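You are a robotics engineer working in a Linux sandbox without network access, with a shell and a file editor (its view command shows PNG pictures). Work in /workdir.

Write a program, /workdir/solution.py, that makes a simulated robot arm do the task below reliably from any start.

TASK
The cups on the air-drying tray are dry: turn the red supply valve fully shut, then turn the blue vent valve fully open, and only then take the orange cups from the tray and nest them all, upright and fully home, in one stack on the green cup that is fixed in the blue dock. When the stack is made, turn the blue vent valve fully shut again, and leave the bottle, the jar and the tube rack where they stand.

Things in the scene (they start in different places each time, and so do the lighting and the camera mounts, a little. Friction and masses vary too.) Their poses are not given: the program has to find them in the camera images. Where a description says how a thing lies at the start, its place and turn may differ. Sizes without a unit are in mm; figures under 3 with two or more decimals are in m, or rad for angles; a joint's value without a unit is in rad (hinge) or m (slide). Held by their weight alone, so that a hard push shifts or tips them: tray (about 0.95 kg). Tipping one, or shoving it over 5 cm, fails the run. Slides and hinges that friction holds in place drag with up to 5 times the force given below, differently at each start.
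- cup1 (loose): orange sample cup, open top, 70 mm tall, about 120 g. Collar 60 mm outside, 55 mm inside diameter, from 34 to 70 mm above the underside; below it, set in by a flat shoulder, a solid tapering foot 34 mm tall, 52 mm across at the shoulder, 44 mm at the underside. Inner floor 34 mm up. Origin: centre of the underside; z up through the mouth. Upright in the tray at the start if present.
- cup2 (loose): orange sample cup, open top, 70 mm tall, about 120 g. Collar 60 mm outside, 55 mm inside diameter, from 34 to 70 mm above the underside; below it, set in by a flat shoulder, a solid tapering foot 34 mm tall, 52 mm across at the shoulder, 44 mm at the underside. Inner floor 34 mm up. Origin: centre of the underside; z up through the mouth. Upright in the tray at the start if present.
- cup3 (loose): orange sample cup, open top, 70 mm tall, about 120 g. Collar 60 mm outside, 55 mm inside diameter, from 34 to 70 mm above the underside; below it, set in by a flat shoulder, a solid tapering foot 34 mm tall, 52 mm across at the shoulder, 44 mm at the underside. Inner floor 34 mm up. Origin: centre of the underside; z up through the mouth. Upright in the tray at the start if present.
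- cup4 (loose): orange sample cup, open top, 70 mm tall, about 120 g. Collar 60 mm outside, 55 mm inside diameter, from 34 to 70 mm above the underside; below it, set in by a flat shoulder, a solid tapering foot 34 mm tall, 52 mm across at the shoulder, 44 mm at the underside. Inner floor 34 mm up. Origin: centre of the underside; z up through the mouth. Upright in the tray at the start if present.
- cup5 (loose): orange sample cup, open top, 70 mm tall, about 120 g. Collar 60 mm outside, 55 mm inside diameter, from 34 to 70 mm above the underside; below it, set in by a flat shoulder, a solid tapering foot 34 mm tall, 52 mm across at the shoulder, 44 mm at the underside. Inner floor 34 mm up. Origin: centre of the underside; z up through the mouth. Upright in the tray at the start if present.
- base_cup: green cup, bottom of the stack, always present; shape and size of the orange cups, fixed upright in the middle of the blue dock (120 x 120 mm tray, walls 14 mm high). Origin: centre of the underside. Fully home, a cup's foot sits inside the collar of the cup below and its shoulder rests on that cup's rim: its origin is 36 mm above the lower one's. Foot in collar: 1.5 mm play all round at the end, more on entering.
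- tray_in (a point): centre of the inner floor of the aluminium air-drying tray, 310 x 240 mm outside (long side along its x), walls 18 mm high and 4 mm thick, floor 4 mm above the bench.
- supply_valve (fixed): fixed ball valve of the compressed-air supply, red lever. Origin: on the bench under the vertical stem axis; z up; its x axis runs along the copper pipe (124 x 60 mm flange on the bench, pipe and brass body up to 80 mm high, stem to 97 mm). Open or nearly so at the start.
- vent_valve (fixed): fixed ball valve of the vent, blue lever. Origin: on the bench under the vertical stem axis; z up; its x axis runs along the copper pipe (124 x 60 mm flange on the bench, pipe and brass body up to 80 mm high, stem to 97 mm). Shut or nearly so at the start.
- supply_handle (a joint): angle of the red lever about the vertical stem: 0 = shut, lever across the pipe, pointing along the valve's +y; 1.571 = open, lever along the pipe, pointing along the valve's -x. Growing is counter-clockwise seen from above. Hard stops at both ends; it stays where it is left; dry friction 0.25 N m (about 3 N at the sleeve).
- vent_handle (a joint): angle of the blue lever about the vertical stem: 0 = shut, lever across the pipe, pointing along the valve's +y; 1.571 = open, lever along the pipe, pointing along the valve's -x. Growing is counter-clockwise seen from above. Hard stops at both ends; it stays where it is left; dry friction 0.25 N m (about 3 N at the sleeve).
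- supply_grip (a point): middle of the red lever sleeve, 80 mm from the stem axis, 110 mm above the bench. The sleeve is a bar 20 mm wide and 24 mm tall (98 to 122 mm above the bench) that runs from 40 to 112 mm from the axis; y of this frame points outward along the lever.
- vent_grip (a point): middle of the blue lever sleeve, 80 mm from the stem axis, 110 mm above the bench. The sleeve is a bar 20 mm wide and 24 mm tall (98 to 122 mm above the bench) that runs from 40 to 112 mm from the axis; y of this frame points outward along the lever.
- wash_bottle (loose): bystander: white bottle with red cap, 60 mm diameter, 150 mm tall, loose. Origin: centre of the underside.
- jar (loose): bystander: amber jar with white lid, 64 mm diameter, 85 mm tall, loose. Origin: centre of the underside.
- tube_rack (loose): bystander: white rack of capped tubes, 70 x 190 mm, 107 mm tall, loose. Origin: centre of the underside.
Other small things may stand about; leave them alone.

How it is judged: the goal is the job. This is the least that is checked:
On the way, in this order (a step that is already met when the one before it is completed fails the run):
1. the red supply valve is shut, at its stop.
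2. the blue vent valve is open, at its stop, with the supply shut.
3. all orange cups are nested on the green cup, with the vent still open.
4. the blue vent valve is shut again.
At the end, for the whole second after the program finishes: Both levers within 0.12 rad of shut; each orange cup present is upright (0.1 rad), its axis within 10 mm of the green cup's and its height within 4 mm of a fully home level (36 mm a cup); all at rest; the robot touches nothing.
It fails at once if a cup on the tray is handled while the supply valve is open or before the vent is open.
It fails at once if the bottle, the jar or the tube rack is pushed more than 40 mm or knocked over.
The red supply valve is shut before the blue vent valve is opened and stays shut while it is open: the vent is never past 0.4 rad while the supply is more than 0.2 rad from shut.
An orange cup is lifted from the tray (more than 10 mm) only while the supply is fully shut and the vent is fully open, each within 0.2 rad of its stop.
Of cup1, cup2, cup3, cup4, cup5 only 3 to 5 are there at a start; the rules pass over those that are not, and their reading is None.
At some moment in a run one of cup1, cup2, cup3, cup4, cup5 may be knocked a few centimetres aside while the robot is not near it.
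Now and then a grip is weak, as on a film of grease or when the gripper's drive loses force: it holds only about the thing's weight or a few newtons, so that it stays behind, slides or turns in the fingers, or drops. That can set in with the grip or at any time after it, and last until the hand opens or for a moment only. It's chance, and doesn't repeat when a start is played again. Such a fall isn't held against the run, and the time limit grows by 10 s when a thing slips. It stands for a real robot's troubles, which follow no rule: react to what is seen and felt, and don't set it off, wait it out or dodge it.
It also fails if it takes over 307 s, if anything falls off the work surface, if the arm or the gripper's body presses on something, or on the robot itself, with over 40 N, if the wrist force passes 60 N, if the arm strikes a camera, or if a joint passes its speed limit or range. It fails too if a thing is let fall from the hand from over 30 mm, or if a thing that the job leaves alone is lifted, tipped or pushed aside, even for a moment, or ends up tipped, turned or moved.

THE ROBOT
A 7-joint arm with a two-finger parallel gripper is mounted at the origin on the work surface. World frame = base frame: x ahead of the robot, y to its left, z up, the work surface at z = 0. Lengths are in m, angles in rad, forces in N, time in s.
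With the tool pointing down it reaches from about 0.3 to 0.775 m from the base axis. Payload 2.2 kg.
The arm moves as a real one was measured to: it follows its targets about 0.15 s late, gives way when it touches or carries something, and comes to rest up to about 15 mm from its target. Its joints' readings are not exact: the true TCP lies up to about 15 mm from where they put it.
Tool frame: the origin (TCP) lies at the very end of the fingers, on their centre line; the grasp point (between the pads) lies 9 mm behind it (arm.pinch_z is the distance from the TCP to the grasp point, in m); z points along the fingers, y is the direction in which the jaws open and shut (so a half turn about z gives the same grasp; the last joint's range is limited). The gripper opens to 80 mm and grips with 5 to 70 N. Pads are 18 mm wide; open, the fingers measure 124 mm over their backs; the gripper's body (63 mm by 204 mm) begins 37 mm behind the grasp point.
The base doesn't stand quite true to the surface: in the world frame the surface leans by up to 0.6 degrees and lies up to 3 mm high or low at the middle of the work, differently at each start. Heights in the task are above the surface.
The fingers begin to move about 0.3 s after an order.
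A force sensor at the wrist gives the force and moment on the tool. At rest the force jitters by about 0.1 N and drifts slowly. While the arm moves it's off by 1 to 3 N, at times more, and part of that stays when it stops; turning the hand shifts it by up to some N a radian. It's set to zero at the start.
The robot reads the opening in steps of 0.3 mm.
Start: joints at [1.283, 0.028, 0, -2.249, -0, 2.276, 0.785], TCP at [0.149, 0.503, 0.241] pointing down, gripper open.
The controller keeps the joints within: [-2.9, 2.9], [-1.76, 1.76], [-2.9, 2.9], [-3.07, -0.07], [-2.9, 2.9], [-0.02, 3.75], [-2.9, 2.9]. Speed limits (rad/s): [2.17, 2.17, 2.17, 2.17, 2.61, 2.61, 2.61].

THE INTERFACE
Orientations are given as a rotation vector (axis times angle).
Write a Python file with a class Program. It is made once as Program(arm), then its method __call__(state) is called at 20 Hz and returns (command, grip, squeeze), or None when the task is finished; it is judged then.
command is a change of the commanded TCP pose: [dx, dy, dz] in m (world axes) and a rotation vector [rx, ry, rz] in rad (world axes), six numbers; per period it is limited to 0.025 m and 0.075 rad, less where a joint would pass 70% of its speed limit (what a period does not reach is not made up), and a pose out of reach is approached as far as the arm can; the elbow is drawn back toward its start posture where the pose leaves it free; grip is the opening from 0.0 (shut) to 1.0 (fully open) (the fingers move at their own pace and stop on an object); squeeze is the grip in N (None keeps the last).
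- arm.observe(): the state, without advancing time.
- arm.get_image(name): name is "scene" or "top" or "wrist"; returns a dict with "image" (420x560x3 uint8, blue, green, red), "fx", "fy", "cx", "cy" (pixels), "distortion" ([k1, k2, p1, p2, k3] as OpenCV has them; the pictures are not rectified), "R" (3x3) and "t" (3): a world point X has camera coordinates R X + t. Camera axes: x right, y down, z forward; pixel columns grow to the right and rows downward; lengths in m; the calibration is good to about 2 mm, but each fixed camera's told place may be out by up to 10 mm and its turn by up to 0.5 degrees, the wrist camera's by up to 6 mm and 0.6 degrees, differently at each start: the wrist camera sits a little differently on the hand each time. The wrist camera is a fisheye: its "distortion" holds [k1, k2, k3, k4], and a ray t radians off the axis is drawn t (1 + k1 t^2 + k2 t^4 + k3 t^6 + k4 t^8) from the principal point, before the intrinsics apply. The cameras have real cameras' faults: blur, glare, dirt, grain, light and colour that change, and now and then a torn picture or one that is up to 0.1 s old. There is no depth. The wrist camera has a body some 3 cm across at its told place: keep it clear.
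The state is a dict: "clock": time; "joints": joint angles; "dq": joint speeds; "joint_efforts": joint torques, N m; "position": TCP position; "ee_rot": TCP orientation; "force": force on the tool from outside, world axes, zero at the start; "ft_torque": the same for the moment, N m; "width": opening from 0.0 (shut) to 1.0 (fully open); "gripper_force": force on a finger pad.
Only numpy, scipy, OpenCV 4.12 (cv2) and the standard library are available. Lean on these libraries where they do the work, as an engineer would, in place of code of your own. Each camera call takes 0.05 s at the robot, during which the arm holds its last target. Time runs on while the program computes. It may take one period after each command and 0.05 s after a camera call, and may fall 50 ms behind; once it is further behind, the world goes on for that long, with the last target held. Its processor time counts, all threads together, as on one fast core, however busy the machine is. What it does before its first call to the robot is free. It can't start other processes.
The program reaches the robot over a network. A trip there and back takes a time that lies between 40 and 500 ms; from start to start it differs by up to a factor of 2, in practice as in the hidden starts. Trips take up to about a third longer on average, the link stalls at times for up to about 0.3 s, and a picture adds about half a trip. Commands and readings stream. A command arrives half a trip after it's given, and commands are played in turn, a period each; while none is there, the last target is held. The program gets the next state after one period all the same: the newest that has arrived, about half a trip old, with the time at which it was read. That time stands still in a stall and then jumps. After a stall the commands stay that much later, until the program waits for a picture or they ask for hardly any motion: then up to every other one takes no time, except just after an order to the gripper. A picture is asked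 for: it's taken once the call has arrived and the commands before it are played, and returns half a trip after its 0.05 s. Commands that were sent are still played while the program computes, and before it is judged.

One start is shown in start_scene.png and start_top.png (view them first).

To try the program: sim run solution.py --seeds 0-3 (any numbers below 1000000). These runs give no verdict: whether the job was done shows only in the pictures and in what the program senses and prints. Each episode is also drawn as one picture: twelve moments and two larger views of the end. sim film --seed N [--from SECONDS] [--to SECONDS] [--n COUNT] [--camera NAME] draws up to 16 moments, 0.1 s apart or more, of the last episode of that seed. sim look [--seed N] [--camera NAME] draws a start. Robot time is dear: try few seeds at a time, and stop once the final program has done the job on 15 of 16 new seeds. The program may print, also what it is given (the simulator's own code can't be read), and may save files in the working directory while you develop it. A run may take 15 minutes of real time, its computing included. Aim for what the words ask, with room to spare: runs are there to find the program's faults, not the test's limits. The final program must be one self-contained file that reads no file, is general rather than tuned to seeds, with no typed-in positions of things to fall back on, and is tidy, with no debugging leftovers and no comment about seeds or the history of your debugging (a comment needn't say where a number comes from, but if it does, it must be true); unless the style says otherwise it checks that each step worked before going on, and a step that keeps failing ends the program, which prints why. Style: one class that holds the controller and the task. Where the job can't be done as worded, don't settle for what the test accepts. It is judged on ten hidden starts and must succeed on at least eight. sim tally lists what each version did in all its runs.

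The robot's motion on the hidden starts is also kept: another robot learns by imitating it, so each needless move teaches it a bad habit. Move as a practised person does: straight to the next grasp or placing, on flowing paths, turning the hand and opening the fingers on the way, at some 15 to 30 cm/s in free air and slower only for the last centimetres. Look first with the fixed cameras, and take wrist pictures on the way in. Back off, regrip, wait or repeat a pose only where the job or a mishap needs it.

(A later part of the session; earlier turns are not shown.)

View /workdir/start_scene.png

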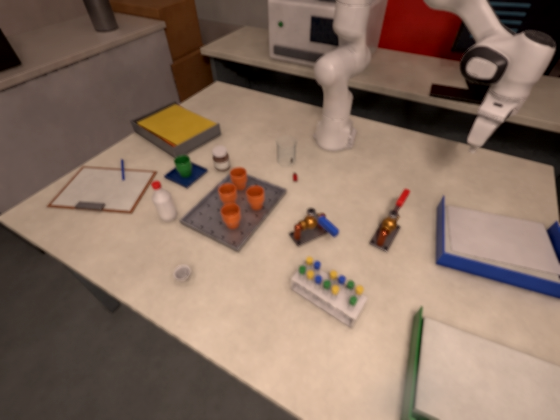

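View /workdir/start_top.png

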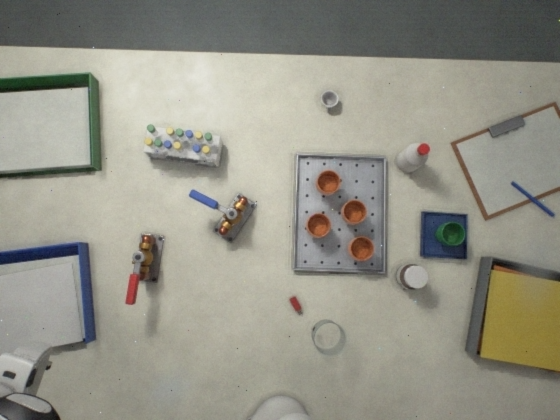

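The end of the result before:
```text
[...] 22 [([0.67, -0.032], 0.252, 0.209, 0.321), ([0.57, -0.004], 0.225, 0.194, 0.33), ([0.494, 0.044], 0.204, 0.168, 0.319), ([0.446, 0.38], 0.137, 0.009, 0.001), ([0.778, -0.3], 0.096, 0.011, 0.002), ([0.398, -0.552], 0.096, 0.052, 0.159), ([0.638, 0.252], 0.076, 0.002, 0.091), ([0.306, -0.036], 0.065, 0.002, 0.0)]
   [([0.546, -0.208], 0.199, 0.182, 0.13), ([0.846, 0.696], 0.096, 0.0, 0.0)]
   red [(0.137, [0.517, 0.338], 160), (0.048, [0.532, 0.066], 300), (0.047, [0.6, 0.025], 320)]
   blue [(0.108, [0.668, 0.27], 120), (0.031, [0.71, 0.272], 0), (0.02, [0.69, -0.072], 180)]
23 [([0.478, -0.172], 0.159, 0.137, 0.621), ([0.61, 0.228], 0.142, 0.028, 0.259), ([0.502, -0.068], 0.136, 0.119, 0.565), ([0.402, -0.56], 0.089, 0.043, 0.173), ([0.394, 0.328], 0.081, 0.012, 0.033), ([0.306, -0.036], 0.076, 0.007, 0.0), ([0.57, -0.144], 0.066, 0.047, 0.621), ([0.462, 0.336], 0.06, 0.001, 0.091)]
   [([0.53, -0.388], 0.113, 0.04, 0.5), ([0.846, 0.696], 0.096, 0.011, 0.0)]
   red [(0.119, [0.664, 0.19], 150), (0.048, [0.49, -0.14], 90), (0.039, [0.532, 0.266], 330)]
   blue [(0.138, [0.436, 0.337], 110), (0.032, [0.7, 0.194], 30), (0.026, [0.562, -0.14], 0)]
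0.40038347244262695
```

```bash
cd /workdir; cat > exp1.py <<'E'
import numpy as np, cv2, pickle, time, os
from scipy.spatial.transform import Rotation as Rot
def down(y): return Rot.from_euler('z',y)*Rot.from_euler('x',np.pi)
class Program:
    def __init__(s, arm):
        s.arm=arm; s.g=None; s.log=[]; s.im=[]; s.grip=1.
    def __call__(s, st):
        s.st=st
        if s.g is None:
            s.p=st['position'].copy(); s.R=Rot.from_rotvec(st['ee_rot']); s.yaw=1.283; s.g=s.run()
        try: p,y=next(s.g)
        except StopIteration:
            pickle.dump((s.log,s.im),open('exp1.pk','wb')); return None
        R=down(y); c=np.r_[p-s.p,(R*s.R.inv()).as_rotvec()]; s.p=p;s.R=R;s.yaw=y
        s.log.append((st,p,y,s.grip))
        return c,s.grip,20
    def move(s,p,y,v=.25):
        p=np.array(p);p0=s.p.copy();y0=s.yaw;y=np.radians(y)
        n=int(max(np.linalg.norm(p-p0)/v,abs(y-y0)/.9,.4)*20)+1
        for i in range(1,n+1):
            u=.5-.5*np.cos(np.pi*i/n); yield p0+u*(p-p0),y0+u*(y-y0)
        for i in range(20): yield p,y
        v=s.arm.get_image('wrist'); s.im.append((v,s.arm.observe(),len(s.log)))
    def run(s):
        yield from s.move([.40,.21,.2],160)
        yield from s.move([.40,.21,.16],160)
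        s.grip=.6
        yield from s.move([.542,.38,.2],90)
        yield from s.move([.542,.38,.16],90)
        s.grip=0
        yield from s.move([.542,.38,.18],90)
        s.grip=1
        yield from s.move([.482,.032,.2],90)
        yield from s.move([.482,.032,.12],90)
        yield from s.move([.487,.032,.12],90)
        yield from s.move([.492,.032,.12],90)
        yield from s.move([.492,.037,.12],90)
        yield from s.move([.674,-.048,.13],30)
        yield from s.move([.502,-.292,.2],0)
        yield from s.move([.502,-.292,.13],0)
E
sim run exp1.py --seeds 3; cat > a2.py <<'E'
import pickle,cv2,numpy as np
from scipy.spatial.transform import Rotation as Rot
np.set_printoptions(precision=1,suppress=True,linewidth=200)
log,im=pickle.load(open('exp1.pk','rb'))
for v,st,k in im:
    s,p,y,g=log[k-1]; R=Rot.from_rotvec(st['ee_rot']); D=Rot.from_euler('z',y)*Rot.from_euler('x',np.pi)
    C=-v['R'].T@v['t']
    print(k,(st['position']-p)*1e3,np.degrees((R*D.inv()).as_rotvec()),st['force'],R.inv().apply(C-st['position'])*1e3,np.degrees(Rot.from_matrix(v['R']@R.as_matrix()).as_rotvec()),st['width'])
for i in list(range(0,125))+list(range(340,420)):
    s,p,y,g=log[i]; print(i,round(s['clock'],3),p*1e3,(s['position']-p)*1e3,s['force'],round(s['width'],2))
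I=[v['image'] for v,_,_ in im]; I=[I[i] for i in (0,1,2,3,4,5,6,10,12)]
cv2.imwrite('m.png',np.vstack([np.hstack(I[i:i+3]) for i in (0,3,6)]))
E
python3 a2.py
```

View /workdir/m.png

```text
seed 3: ran (27.4 s)
  peaks (forces smoothed over 0.04 s; joint_speed as a share of its limit): {'wrist_N': 2.25, 'joint_speed': 0.7}
seed 3 drawn, picture: /workdir/pics/film_27_3.png
1 run
54 [-12.2   7.8   2.7] [-1.   0.7 -3.5] [-0.2 -0.1 -0.1] [ 79.7  15.6 -91.6] [ 16.7  16.7 -88.9] 1.0017391304347827
83 [-10.7   8.3  -1.2] [-1.2  0.8 -3.5] [-0.3  0.1 -0.1] [ 79.6  15.5 -91.5] [ 16.7  16.7 -88.9] 1.0017391304347827
131 [-8.1 10.9 -0.3] [ 0.9 -1.  -1.8] [-0.1 -0.1 -0.1] [ 79.6  15.4 -91.5] [ 16.8  16.7 -88.9] 0.600248447204969
160 [-11.3   9.7  -1. ] [ 0.1  1.  -2. ] [-0.1 -0.1 -0.3] [ 79.6  15.5 -91.6] [ 16.7  16.7 -88.9] 0.600248447204969
189 [-5.1 14.5 -0.9] [ 1.2 -0.5 -2. ] [-0.1 -0.  -0.2] [ 79.6  15.5 -91.5] [ 16.7  16.7 -88.9] 0.003975155279503106
238 [-7.7 12.   0.2] [ 0.3  1.4 -4. ] [-0.1  0.  -0.3] [ 79.6  15.5 -91.5] [ 16.7  16.7 -88.9] 1.0017391304347827
267 [-8.6  9.9 -1.7] [-0.5  0.5 -3.5] [-0.3 -0.1 -0.3] [ 79.6  15.5 -91.5] [ 16.8  16.7 -88.9] 1.0017391304347827
296 [-10.5  10.3   0.2] [-0.2  0.2 -3.6] [-0.1 -0.  -0.1] [ 79.6  15.5 -91.5] [ 16.7  16.7 -88.9] 1.0017391304347827
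325 [-11.5  10.6   2.3] [ 0.  -0.2 -3.7] [-0.1  0.2 -0.1] [ 79.6  15.5 -91.5] [ 16.7  16.7 -88.9] 1.0017391304347827
354 [-11.5  10.4   2.3] [ 0.1 -0.2 -3.2] [-0.  -0.  -0.2] [ 79.6  15.5 -91.5] [ 16.7  16.7 -88.9] 1.0017391304347827
398 [-7.6 10.9 -0.5] [ 0.3 -1.4 -2. ] [ 0.  -0.1 -0.1] [ 79.5  15.5 -91.6] [ 16.8  16.7 -88.9] 1.0017391304347827
443 [-2.8  7.6 -2.9] [ 0.1 -0.9 -2. ] [-0.1 -0.  -0.2] [ 79.7  15.4 -91.5] [ 16.7  16.7 -88.9] 1.0017391304347827
472 [-8.4 10.4 -2.1] [ 0.6  0.1 -2.1] [ 0.1 -0.2 -0.4] [ 79.6  15.5 -91.6] [ 16.8  16.7 -88.9] 1.0017391304347827
0 0.0 [149.5 502.7 239.5] [-0.5  0.6  0.1] [0. 0. 0.] 1.0
1 0.008 [151.1 500.8 239.3] [-2.1  2.5  0.3] [ 0.   0.1 -0.1] 1.0
2 0.058 [153.8 497.7 238.9] [-4.8  5.6  0.7] [-0.  -0.  -0.1] 1.0
3 0.108 [157.5 493.4 238.3] [-8.5  9.9  1.3] [ 0.   0.  -0.1] 1.0
4 0.158 [162.2 488.  237.5] [-13.2  15.4   2.1] [-0.1  0.1  0. ] 1.0
5 0.208 [167.8 481.4 236.6] [-18.8  22.    3. ] [-0.1  0.   0.1] 1.0
6 0.258 [174.3 473.7 235.6] [-25.2  29.5   3.9] [-0.5  0.3  0.2] 1.0
7 0.308 [181.8 465.1 234.4] [-31.9  37.5   4.6] [-1.2  0.8 -0. ] 1.0
8 0.358 [189.9 455.5 233.1] [-37.9  45.3   4.8] [-1.5  0.9 -0.2] 1.0
9 0.408 [198.9 445.1 231.7] [-42.8  52.4   4.4] [-1.1  1.4 -0.5] 1.0
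10 0.458 [208.4 433.9 230.2] [-46.5  58.6   3.9] [-1.5 -0.3 -0.2] 1.0
11 0.508 [218.6 422.1 228.6] [-49.3  63.9   3.5] [-1.7  0.3  0.2] 1.0
12 0.558 [229.2 409.7 227. ] [-51.6  68.4   3.4] [-1.2  1.3  0.6] 1.0
13 0.608 [240.2 396.8 225.2] [-53.5  72.2   3.7] [-1.   1.6  0.9] 1.0
14 0.658 [251.4 383.6 223.4] [-55.3  75.4   4.3] [-0.5  1.3  0.2] 1.0
15 0.708 [262.9 370.2 221.6] [-56.9  77.9   4.9] [-0.4  1.2 -0.4] 1.0
16 0.758 [274.5 356.7 219.8] [-58.3  79.6   5.6] [-0.9  0.6 -0. ] 1.0
17 0.808 [286.1 343.1 218. ] [-59.3  80.6   6.2] [-0.2  1.1 -1.7] 1.0
18 0.858 [297.6 329.7 216.2] [-60.   81.    6.6] [ 0.4  2.1 -0.3] 1.0
19 0.908 [308.8 316.5 214.4] [-60.5  81.    7.1] [ 0.5  1.7 -0.6] 1.0
20 0.958 [319.8 303.7 212.7] [-60.9  80.7   7.4] [-0.2  0.2 -0.4] 1.0
21 1.008 [330.4 291.3 211. ] [-61.2  80.1   7.7] [-0.1  0.6 -0.6] 1.0
22 1.058 [340.6 279.5 209.4] [-61.2  79.2   7.9] [ 0.1  0.8 -1.5] 1.0
23 1.1 [350.1 268.3 207.9] [-62.5  79.9   8.3] [ 0.5  0.3 -0.9] 1.0
24 1.158 [359.  257.9 206.5] [-59.9  75.9   8. ] [ 0.4  0.9 -0.5] 1.0
25 1.208 [367.2 248.3 205.2] [-58.2  73.2   7.9] [-0.  -0.  -0.8] 1.0
26 1.258 [374.7 239.6 204. ] [-55.8  69.6   7.6] [-0.3 -1.  -0.2] 1.0
27 1.308 [381.2 232.  203. ] [-52.6  65.2   7.2] [ 0.2 -0.3 -0. ] 1.0
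28 1.358 [386.8 225.4 202.1] [-48.7  59.9   6.7] [-0.1 -1.2  1. ] 1.0
29 1.408 [391.5 219.9 201.3] [-44.5  54.    6.3] [ 1.  -0.6 -1. ] 1.0
30 1.458 [395.2 215.6 200.8] [-40.1  47.6   6.1] [ 1.7 -0.5 -0.3] 1.0
31 1.508 [397.9 212.5 200.3] [-35.6  41.    6.1] [-0.1 -1.1 -1.4] 1.0
32 1.558 [399.5 210.6 200.1] [-31.   34.2   6.1] [ 0.  -1.7 -0.8] 1.0
33 1.608 [400. 210. 200.] [-26.2  27.4   6. ] [-0.1 -1.2  1.2] 1.0
34 1.658 [400. 210. 200.] [-21.8  21.1   5.7] [-0.1 -0.4  0.3] 1.0
35 1.708 [400. 210. 200.] [-18.3  16.    5.2] [ 1.  -0.8  0.6] 1.0
36 1.758 [400. 210. 200.] [-15.7  12.2   4.5] [ 0.4 -1.   0.5] 1.0
37 1.808 [400. 210. 200.] [-13.9   9.6   3.8] [ 0.4 -1.  -0.5] 1.0
38 1.858 [400. 210. 200.] [-12.7   8.    3.2] [ 0.3 -1.1 -0.1] 1.0
39 1.908 [400. 210. 200.] [-12.3   7.4   2.7] [ 0.2 -0.7 -0.6] 1.0
40 1.958 [400. 210. 200.] [-12.4   7.6   2.4] [ 0.2 -0.7 -0.3] 1.0
41 2.008 [400. 210. 200.] [-12.7   8.3   2.3] [-0.3  0.1 -0.3] 1.0
42 2.058 [400. 210. 200.] [-13.1   9.1   2.3] [-0.5  0.1 -0.2] 1.0
43 2.108 [400. 210. 200.] [-13.3   9.5   2.3] [-0.6  0.2 -0.2] 1.0
44 2.158 [400. 210. 200.] [-13.4   9.7   2.4] [-0.4  0.  -0.3] 1.0
45 2.208 [400. 210. 200.] [-13.2   9.5   2.5] [-0.3  0.  -0.2] 1.0
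46 2.258 [400. 210. 200.] [-13.1   9.2   2.5] [-0.1  0.1 -0.4] 1.0
47 2.308 [400. 210. 200.] [-12.8   8.9   2.6] [-0.1 -0.1 -0.3] 1.0
48 2.358 [400. 210. 200.] [-12.7   8.6   2.7] [-0.1 -0.  -0.3] 1.0
49 2.408 [400. 210. 200.] [-12.6   8.4   2.7] [-0.3 -0.2  0. ] 1.0
50 2.458 [400. 210. 200.] [-12.5   8.3   2.7] [-0.3 -0.2 -0.1] 1.0
51 2.508 [400. 210. 200.] [-12.5   8.3   2.7] [-0.2 -0.1 -0.3] 1.0
52 2.558 [400. 210. 200.] [-12.5   8.3   2.7] [-0.3 -0.  -0.2] 1.0
53 2.608 [400. 210. 200.] [-12.4   8.2   2.7] [-0.2  0.  -0.4] 1.0
54 2.658 [400.  210.  198.8] [-12.4   8.2   3.9] [-0.2 -0.  -0.3] 1.0
55 2.892 [400.  210.  195.3] [-12.2   7.7   7.4] [-0.3 -0.1 -0.2] 1.0
56 2.942 [400. 210. 190.] [-12.1   7.6  12.7] [-0.2 -0.2 -0.3] 1.0
57 2.992 [400.  210.  183.5] [-12.1   7.6  19.2] [-0.2 -0.1 -0.2] 1.0
58 3.042 [400.  210.  176.5] [-12.1   7.5  26.1] [-0.2 -0.2 -0.2] 1.0
59 3.092 [400. 210. 170.] [-12.1   7.6  32.4] [-0.6 -0.1  0.1] 1.0
60 3.142 [400.  210.  164.7] [-11.9   7.8  36.9] [-0.4 -0.   0.6] 1.0
61 3.192 [400.  210.  161.2] [-11.8   8.   38.3] [-0.4  0.   0.7] 1.0
62 3.242 [400. 210. 160.] [-12.    8.   35.5] [ 0.2 -0.4  0.9] 1.0
63 3.283 [400. 210. 160.] [-12.3   7.9  30.7] [ 0.5 -0.1  0.6] 1.0
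64 3.342 [400. 210. 160.] [-12.8   7.6  22.6] [-0.5 -0.7 -0.3] 1.0
65 3.392 [400. 210. 160.] [-13.1   7.4  15.2] [-0.9 -0.9 -0.7] 1.0
66 3.442 [400. 210. 160.] [-13.    7.4   8.5] [-1.2 -0.1 -0.9] 1.0
67 3.483 [400. 210. 160.] [-12.7   7.5   4.1] [-0.   0.3 -0.7] 1.0
68 3.542 [400. 210. 160.] [-12.3   7.7  -0.2] [-0.4  0.5 -1.2] 1.0
69 3.592 [400. 210. 160.] [-12.1   7.8  -1.9] [-0.3  0.1 -0.9] 1.0
70 3.642 [400. 210. 160.] [-11.9   8.   -2.2] [-0.5 -0.2 -0.4] 1.0
71 3.692 [400. 210. 160.] [-11.5   8.1  -1.9] [-0.2  0.1 -0.3] 1.0
72 3.742 [400. 210. 160.] [-11.1   8.2  -1.6] [-0.1  0.1  0.1] 1.0
73 3.792 [400. 210. 160.] [-10.8   8.2  -1.3] [-0.   0.1 -0.1] 1.0
74 3.842 [400. 210. 160.] [-10.7   8.2  -1.3] [-0.2  0.  -0.1] 1.0
75 3.892 [400. 210. 160.] [-10.6   8.2  -1.3] [-0.3  0.1 -0.2] 1.0
76 3.942 [400. 210. 160.] [-10.7   8.2  -1.2] [-0.4  0.1 -0.2] 1.0
77 3.992 [400. 210. 160.] [-10.7   8.3  -1.2] [-0.2  0.  -0.2] 1.0
78 4.042 [400. 210. 160.] [-10.7   8.3  -1.2] [-0.2 -0.  -0.1] 1.0
79 4.092 [400. 210. 160.] [-10.7   8.3  -1.2] [-0.3  0.1 -0.1] 1.0
80 4.142 [400. 210. 160.] [-10.7   8.3  -1.2] [-0.3  0.  -0.1] 1.0
81 4.192 [400. 210. 160.] [-10.7   8.3  -1.2] [-0.3  0.2 -0.2] 1.0
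82 4.242 [400. 210. 160.] [-10.7   8.3  -1.2] [-0.2  0.1 -0.2] 1.0
83 4.292 [400.4 210.5 160.1] [-11.1   7.8  -1.3] [-0.2  0.  -0.2] 1.0
84 4.525 [401.8 212.1 160.5] [-12.5   6.2  -1.7] [-0.4 -0.  -0. ] 1.0
85 4.575 [404.  214.8 161.1] [-14.6   3.5  -2.3] [-0.3  0.1 -0.2] 1.0
86 4.625 [407.  218.4 162. ] [-17.7  -0.2  -3.2] [-0.4  0.1 -0.1] 1.0
87 4.675 [410.9 223.  163.1] [-21.5  -4.8  -4.2] [-0.4 -0.  -0.1] 1.0
88 4.725 [415.5 228.5 164.4] [-26.1 -10.1  -5.4] [-0.4 -0.  -0.5] 1.0
89 4.775 [420.8 234.9 165.9] [-31.  -15.8  -6.4] [-0.8 -0.4 -0.8] 1.0
90 4.825 [426.7 242.  167.5] [-35.9 -21.5  -6.9] [-0.7 -0.  -1. ] 1.0
91 4.875 [433.2 249.8 169.4] [-40.6 -27.1  -6.8] [-0.5  0.1 -1.1] 0.99
92 4.925 [440.2 258.1 171.3] [-44.8 -32.1  -6.2] [-0.3 -0.8 -1.3] 0.96
93 4.975 [447.6 266.9 173.4] [-48.4 -36.4  -5.5] [-1.1 -0.6 -0.3] 0.91
94 5.025 [455.2 276.1 175.5] [-51.5 -39.8  -4.9] [ 0.1 -0.8 -0.5] 0.85
95 5.075 [463.1 285.5 177.8] [-53.9 -42.5  -4.5] [ 0.4 -1.5  0.1] 0.78
96 5.125 [471. 295. 180.] [-55.9 -44.6  -4.4] [-0.2 -1.  -0.2] 0.72
97 5.175 [478.9 304.5 182.2] [-57.3 -46.3  -4.6] [-0.6 -1.4 -0. ] 0.66
98 5.225 [486.8 313.9 184.5] [-58.1 -47.6  -4.8] [-0.7 -2.5  0. ] 0.62
99 5.275 [494.4 323.1 186.6] [-58.2 -48.2  -5. ] [-0.1 -0.7 -0.9] 0.61
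100 5.325 [501.8 331.9 188.7] [-57.5 -48.2  -5. ] [ 0.1 -1.1 -0.1] 0.6
101 5.375 [508.8 340.2 190.6] [-56.4 -47.3  -4.9] [ 0.6 -0.2  0.2] 0.6
102 5.425 [515.3 348.  192.5] [-54.7 -45.6  -4.7] [-0.2  0.   0.4] 0.6
103 5.475 [521.2 355.1 194.1] [-52.6 -43.2  -4.3] [-0.2  0.5 -0.8] 0.6
104 5.525 [526.5 361.5 195.6] [-50.2 -39.9  -3.9] [-0.5  0.2 -0.4] 0.6
105 5.575 [531.1 367.  196.9] [-47.3 -35.9  -3.5] [ 0.6 -0.1  0.1] 0.6
106 5.617 [535.  371.6 198. ] [-45.2 -32.9  -3.2] [0.2 0.5 0. ] 0.6
107 5.675 [538.  375.2 198.9] [-40.3 -26.4  -2.4] [-0.1  0.4  0.5] 0.6
108 5.725 [540.2 377.9 199.5] [-36.1 -21.1  -1.7] [-0.8  0.7  1.4] 0.6
109 5.775 [541.6 379.5 199.9] [-31.5 -15.5  -1.1] [ 0.6 -0.1 -0. ] 0.6
110 5.825 [542. 380. 200.] [-26.5  -9.6  -0.4] [ 0.5  0.3 -0.3] 0.6
111 5.875 [542. 380. 200.] [-21.6  -4.1   0.3] [-0.4  1.5 -0.2] 0.6
112 5.925 [542. 380. 200.] [-17.4   0.5   0.6] [-0.6  1.4 -0.1] 0.6
113 5.975 [542. 380. 200.] [-13.9   4.2   0.8] [ 0.6  1.1 -0.1] 0.6
114 6.025 [542. 380. 200.] [-11.2   6.9   0.8] [-0.1  0.3 -0.3] 0.6
115 6.067 [542. 380. 200.] [-9.5  8.3  0.5] [ 0.4 -0.1  0.1] 0.6
116 6.125 [542. 380. 200.] [-8.2  9.6  0.1] [ 0.2 -0.  -0.4] 0.6
117 6.175 [542. 380. 200.] [-7.7 10.  -0.2] [ 0.  -0.2 -0.2] 0.6
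118 6.225 [542. 380. 200.] [-7.6 10.1 -0.4] [-0.2  0.1 -0.4] 0.6
119 6.275 [542. 380. 200.] [-7.6 10.1 -0.3] [-0.2 -0.2 -0.2] 0.6
120 6.317 [542. 380. 200.] [-7.6 10.1 -0.2] [-0.2 -0.  -0.2] 0.6
121 6.375 [542. 380. 200.] [-7.6 10.2 -0.1] [-0.2 -0.  -0.3] 0.6
122 6.425 [542. 380. 200.] [-7.6 10.2 -0.1] [-0.1 -0.1 -0.1] 0.6
123 6.475 [542. 380. 200.] [-7.6 10.2 -0.1] [-0.2 -0.1 -0.1] 0.6
124 6.525 [542. 380. 200.] [-7.6 10.2 -0.1] [-0.2 -0.  -0.2] 0.6
340 18.7 [492.  37. 120.] [-11.5  10.5   2.3] [-0.1  0.  -0.3] 1.0
341 18.75 [492.  37. 120.] [-11.5  10.4   2.3] [ 0.  -0.  -0.3] 1.0
342 18.8 [492.  37. 120.] [-11.5  10.4   2.3] [-0.   0.  -0.2] 1.0
343 18.85 [492.  37. 120.] [-11.5  10.4   2.3] [ 0.  -0.1 -0.3] 1.0
344 18.9 [492.  37. 120.] [-11.5  10.4   2.3] [ 0.1 -0.  -0.2] 1.0
345 18.95 [492.  37. 120.] [-11.5  10.4   2.3] [-0.   0.  -0.3] 1.0
346 19.0 [492.  37. 120.] [-11.5  10.4   2.3] [ 0.1 -0.  -0.3] 1.0
347 19.05 [492.  37. 120.] [-11.5  10.4   2.3] [-0.   0.  -0.3] 1.0
348 19.1 [492.  37. 120.] [-11.5  10.4   2.3] [ 0.1 -0.  -0.3] 1.0
349 19.15 [492.  37. 120.] [-11.5  10.4   2.3] [ 0.  -0.  -0.4] 1.0
350 19.2 [492.  37. 120.] [-11.5  10.4   2.3] [ 0.1 -0.  -0.3] 1.0
351 19.25 [492.  37. 120.] [-11.5  10.4   2.3] [ 0.1 -0.  -0.2] 1.0
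352 19.3 [492.  37. 120.] [-11.5  10.4   2.3] [-0.   0.  -0.2] 1.0
353 19.35 [492.  37. 120.] [-11.5  10.4   2.3] [-0.1 -0.  -0.2] 1.0
354 19.4 [492.8  36.6 120. ] [-12.3  10.8   2.3] [ 0.  -0.1 -0.3] 1.0
355 19.633 [495.1  35.6 120.2] [-14.6  11.9   2.1] [ 0.  -0.  -0.2] 1.0
356 19.683 [498.9  33.8 120.4] [-18.4  13.7   1.9] [ 0.  -0.  -0.1] 1.0
357 19.733 [504.2  31.3 120.7] [-23.7  16.1   1.7] [ 0.  -0.  -0.2] 1.0
358 19.783 [510.8  28.2 121. ] [-30.3  19.2   1.3] [-0.  -0.2 -0.2] 1.0
359 19.833 [518.7  24.6 121.5] [-37.8  22.7   1. ] [-0.1 -0.1 -0.3] 1.0
360 19.883 [527.6  20.4 122. ] [-45.8  26.4   0.8] [-0.8  0.6 -0.4] 1.0
361 19.933 [537.5  15.8 122.5] [-53.6  30.    0.9] [-1.7  0.1 -0.1] 1.0
362 19.983 [548.2  10.8 123.1] [-60.6  33.3   1.3] [-1.5  0.3  0.3] 1.0
363 20.033 [559.4   5.5 123.7] [-66.6  36.1   2. ] [-1.6  0.7 -0.2] 1.0
364 20.075 [571.1   0.  124.3] [-72.7  38.9   2.4] [-0.9  0.9 -0.5] 1.0
365 20.133 [583.   -5.5 125. ] [-75.5  39.6   3.2] [-0.9  0.1 -0.5] 1.0
366 20.183 [594.9 -11.  125.7] [-78.6  40.2   3.7] [-0.5 -0.4 -1.4] 1.0
367 20.233 [606.6 -16.5 126.3] [-80.5  40.4   4.2] [-1.1  0.5 -0. ] 1.0
368 20.283 [617.8 -21.8 126.9] [-81.2  40.1   4.6] [-1.   0.  -0.7] 1.0
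369 20.333 [628.5 -26.7 127.5] [-80.7  39.4   4.9] [-0.7  0.4 -0.8] 1.0
370 20.383 [638.4 -31.4 128. ] [-79.1  38.2   5.1] [-0.5 -1.4 -1. ] 1.0
371 20.433 [647.3 -35.6 128.5] [-76.2  36.7   5.2] [-0.  -0.8 -0.3] 1.0
372 20.483 [655.2 -39.2 129. ] [-72.3  34.7   5.2] [-0.3 -0.4  0.9] 1.0
373 20.533 [661.8 -42.3 129.3] [-67.4  32.3   5.1] [ 0.7 -0.7  0.6] 1.0
374 20.583 [667.1 -44.8 129.6] [-61.4  29.6   4.9] [ 0.4 -0.   0.1] 1.0
375 20.633 [670.9 -46.6 129.8] [-54.6  26.5   4.7] [ 0.7  0.1 -0.8] 1.0
376 20.683 [673.2 -47.6 130. ] [-47.   23.1   4.5] [-0.5 -1.3 -0.3] 1.0
377 20.733 [674. -48. 130.] [-38.8  19.5   4.2] [-0.7 -0.8 -0.5] 1.0
378 20.783 [674. -48. 130.] [-30.8  16.1   3.8] [ 0.  -0.9 -0.2] 1.0
379 20.833 [674. -48. 130.] [-23.9  13.3   3.3] [ 1.4 -0.9  0.4] 1.0
380 20.883 [674. -48. 130.] [-18.2  11.3   2.7] [ 0.8 -0.2  0.5] 1.0
381 20.933 [674. -48. 130.] [-13.9   9.8   2. ] [ 1.5 -0.2  0.5] 1.0
382 20.983 [674. -48. 130.] [-10.9   8.9   1.3] [ 0.7 -0.3 -0.2] 1.0
383 21.033 [674. -48. 130.] [-9.2  8.5  0.6] [ 0.5 -0.1 -0.3] 1.0
384 21.083 [674. -48. 130.] [-8.5  8.5  0.1] [ 0.  -0.2 -0.3] 1.0
385 21.133 [674. -48. 130.] [-8.2  8.5 -0.1] [ 0.3  0.1 -0.3] 1.0
386 21.183 [674. -48. 130.] [-8.2  8.6 -0.1] [ 0.   0.  -0.1] 1.0
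387 21.233 [674. -48. 130.] [-8.2  8.6  0.1] [-0.  -0.  -0.1] 1.0
388 21.283 [674. -48. 130.] [-8.1  8.8  0.1] [-0.2 -0.1  0. ] 1.0
389 21.333 [674. -48. 130.] [-8.   9.   0.1] [-0.1 -0.  -0.3] 1.0
390 21.383 [674. -48. 130.] [-8.   9.2  0.1] [-0.  -0.1 -0.1] 1.0
391 21.433 [674. -48. 130.] [-8.   9.4 -0. ] [-0.   0.1 -0.1] 1.0
392 21.483 [674. -48. 130.] [-8.   9.6 -0.1] [ 0.2 -0.  -0.3] 1.0
393 21.533 [674. -48. 130.] [-8.   9.6 -0.2] [-0.1 -0.1 -0.2] 1.0
394 21.583 [674. -48. 130.] [-7.9  9.8 -0.2] [ 0.  -0.1  0. ] 1.0
395 21.633 [674. -48. 130.] [-7.9  9.9 -0.3] [-0.1 -0.2 -0.1] 1.0
396 21.683 [674. -48. 130.] [-7.8 10.  -0.3] [-0.  -0.2 -0. ] 1.0
397 21.733 [674. -48. 130.] [-7.8 10.2 -0.3] [ 0.1 -0.1  0.1] 1.0
398 21.783 [673.3 -49.  130.3] [-7.1 11.3 -0.6] [ 0.  -0.1 -0.1] 1.0
399 22.025 [671.3 -51.8 131.1] [-4.9 14.7 -1.6] [-0.  -0.  -0.2] 1.0
400 22.075 [668.  -56.6 132.5] [-1.5 19.4 -3. ] [ 0.  -0.1 -0.2] 1.0
401 22.125 [663.4 -63.1 134.3] [ 3.1 25.9 -4.8] [ 0.2 -0.2 -0.3] 1.0
402 22.175 [657.6 -71.3 136.7] [ 8.9 34.  -7.2] [ 0.1 -0.  -0.1] 1.0
403 22.225 [650.7 -81.1 139.5] [ 15.7  43.4 -10. ] [ 0.   0.3 -0.3] 1.0
404 22.275 [642.8 -92.2 142.7] [ 23.5  53.4 -13.2] [-0.1  0.8 -0. ] 1.0
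405 22.325 [ 634.1 -104.6  146.2] [ 32.   63.1 -16.8] [-0.4  1.6 -0. ] 1.0
406 22.375 [ 624.6 -118.1  150.1] [ 40.9  71.8 -20.5] [ 0.4  2.2 -0.4] 1.0
407 22.425 [ 614.6 -132.3  154.2] [ 49.   79.  -24.2] [1.2 1.4 0.2] 1.0
408 22.475 [ 604.1 -147.1  158.4] [ 55.9  84.2 -27.5] [0.1 1.6 0.4] 1.0
409 22.525 [ 593.4 -162.3  162.8] [ 61.2  87.4 -30.1] [ 1.6  0.7 -0.1] 1.0
410 22.575 [ 582.6 -177.7  167.2] [ 65.   88.9 -31.6] [ 0.2  0.3 -0.3] 1.0
411 22.625 [ 571.9 -192.9  171.6] [ 67.3  89.1 -32.2] [ 1.2  0.4 -0.2] 1.0
412 22.675 [ 561.4 -207.7  175.8] [ 68.1  88.3 -31.9] [ 0.4 -1.   0. ] 1.0
413 22.725 [ 551.4 -221.9  179.9] [ 67.6  86.6 -30.9] [1.6 0.1 0.4] 1.0
414 22.775 [ 541.9 -235.4  183.8] [ 65.7  83.9 -29.5] [ 1.4  1.1 -0.3] 1.0
415 22.825 [ 533.2 -247.8  187.3] [ 62.6  80.3 -27.7] [ 0.2 -1.3  0.1] 1.0
416 22.875 [ 525.3 -258.9  190.5] [ 58.4  75.8 -25.6] [-0.2 -0.2 -0.9] 1.0
417 22.925 [ 518.4 -268.7  193.3] [ 53.3  70.2 -23.4] [ 0.  -0.3  1.9] 1.0
418 22.975 [ 512.6 -276.9  195.7] [ 47.5  63.7 -21.1] [-0.2 -0.1 -0.1] 1.0
419 23.025 [ 508.  -283.4  197.5] [ 41.   56.3 -18.5] [ 1.  -0.3  0.2] 1.0
```

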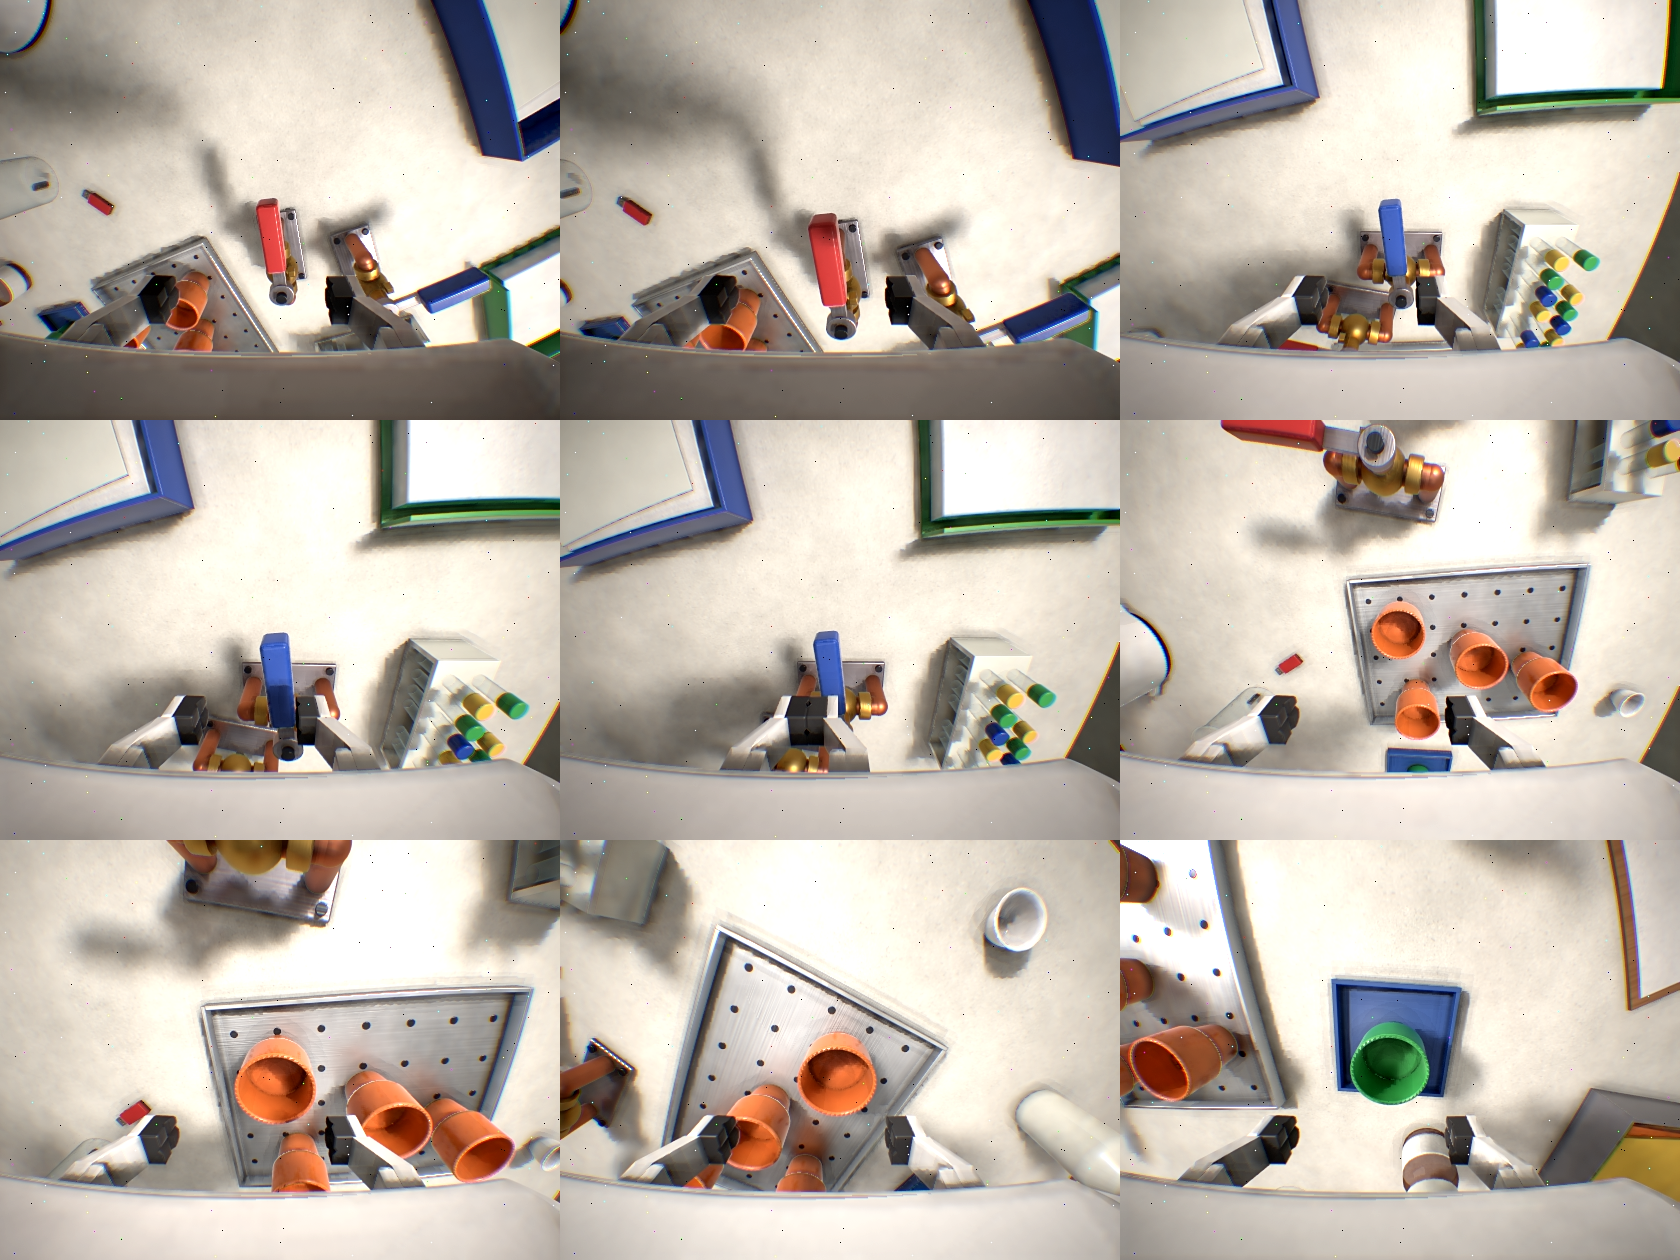

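```bash
cd /workdir; python3 - <<'E'
import pickle,cv2,numpy as np
I=[pickle.load(open('d0/s%d.pk'%i,'rb'))['wrist']['image'][245:365,100:400] for i in range(24)]
cv2.imwrite('m.png',cv2.resize(np.vstack([np.hstack(I[i:i+3]) for i in range(0,24,3)]),None,fx=2,fy=2,interpolation=cv2.INTER_CUBIC))
log,im=pickle.load(open('exp1.pk','rb'))
I=[im[i][0]['image'][180:360,110:410] for i in (1,3,6,12)]
cv2.imwrite('m2.png',cv2.resize(np.vstack([np.hstack(I[:2]),np.hstack(I[2:])]),None,fx=3,fy=3,interpolation=cv2.INTER_CUBIC))
E
```

View /workdir/m.png

View /workdir/m2.png

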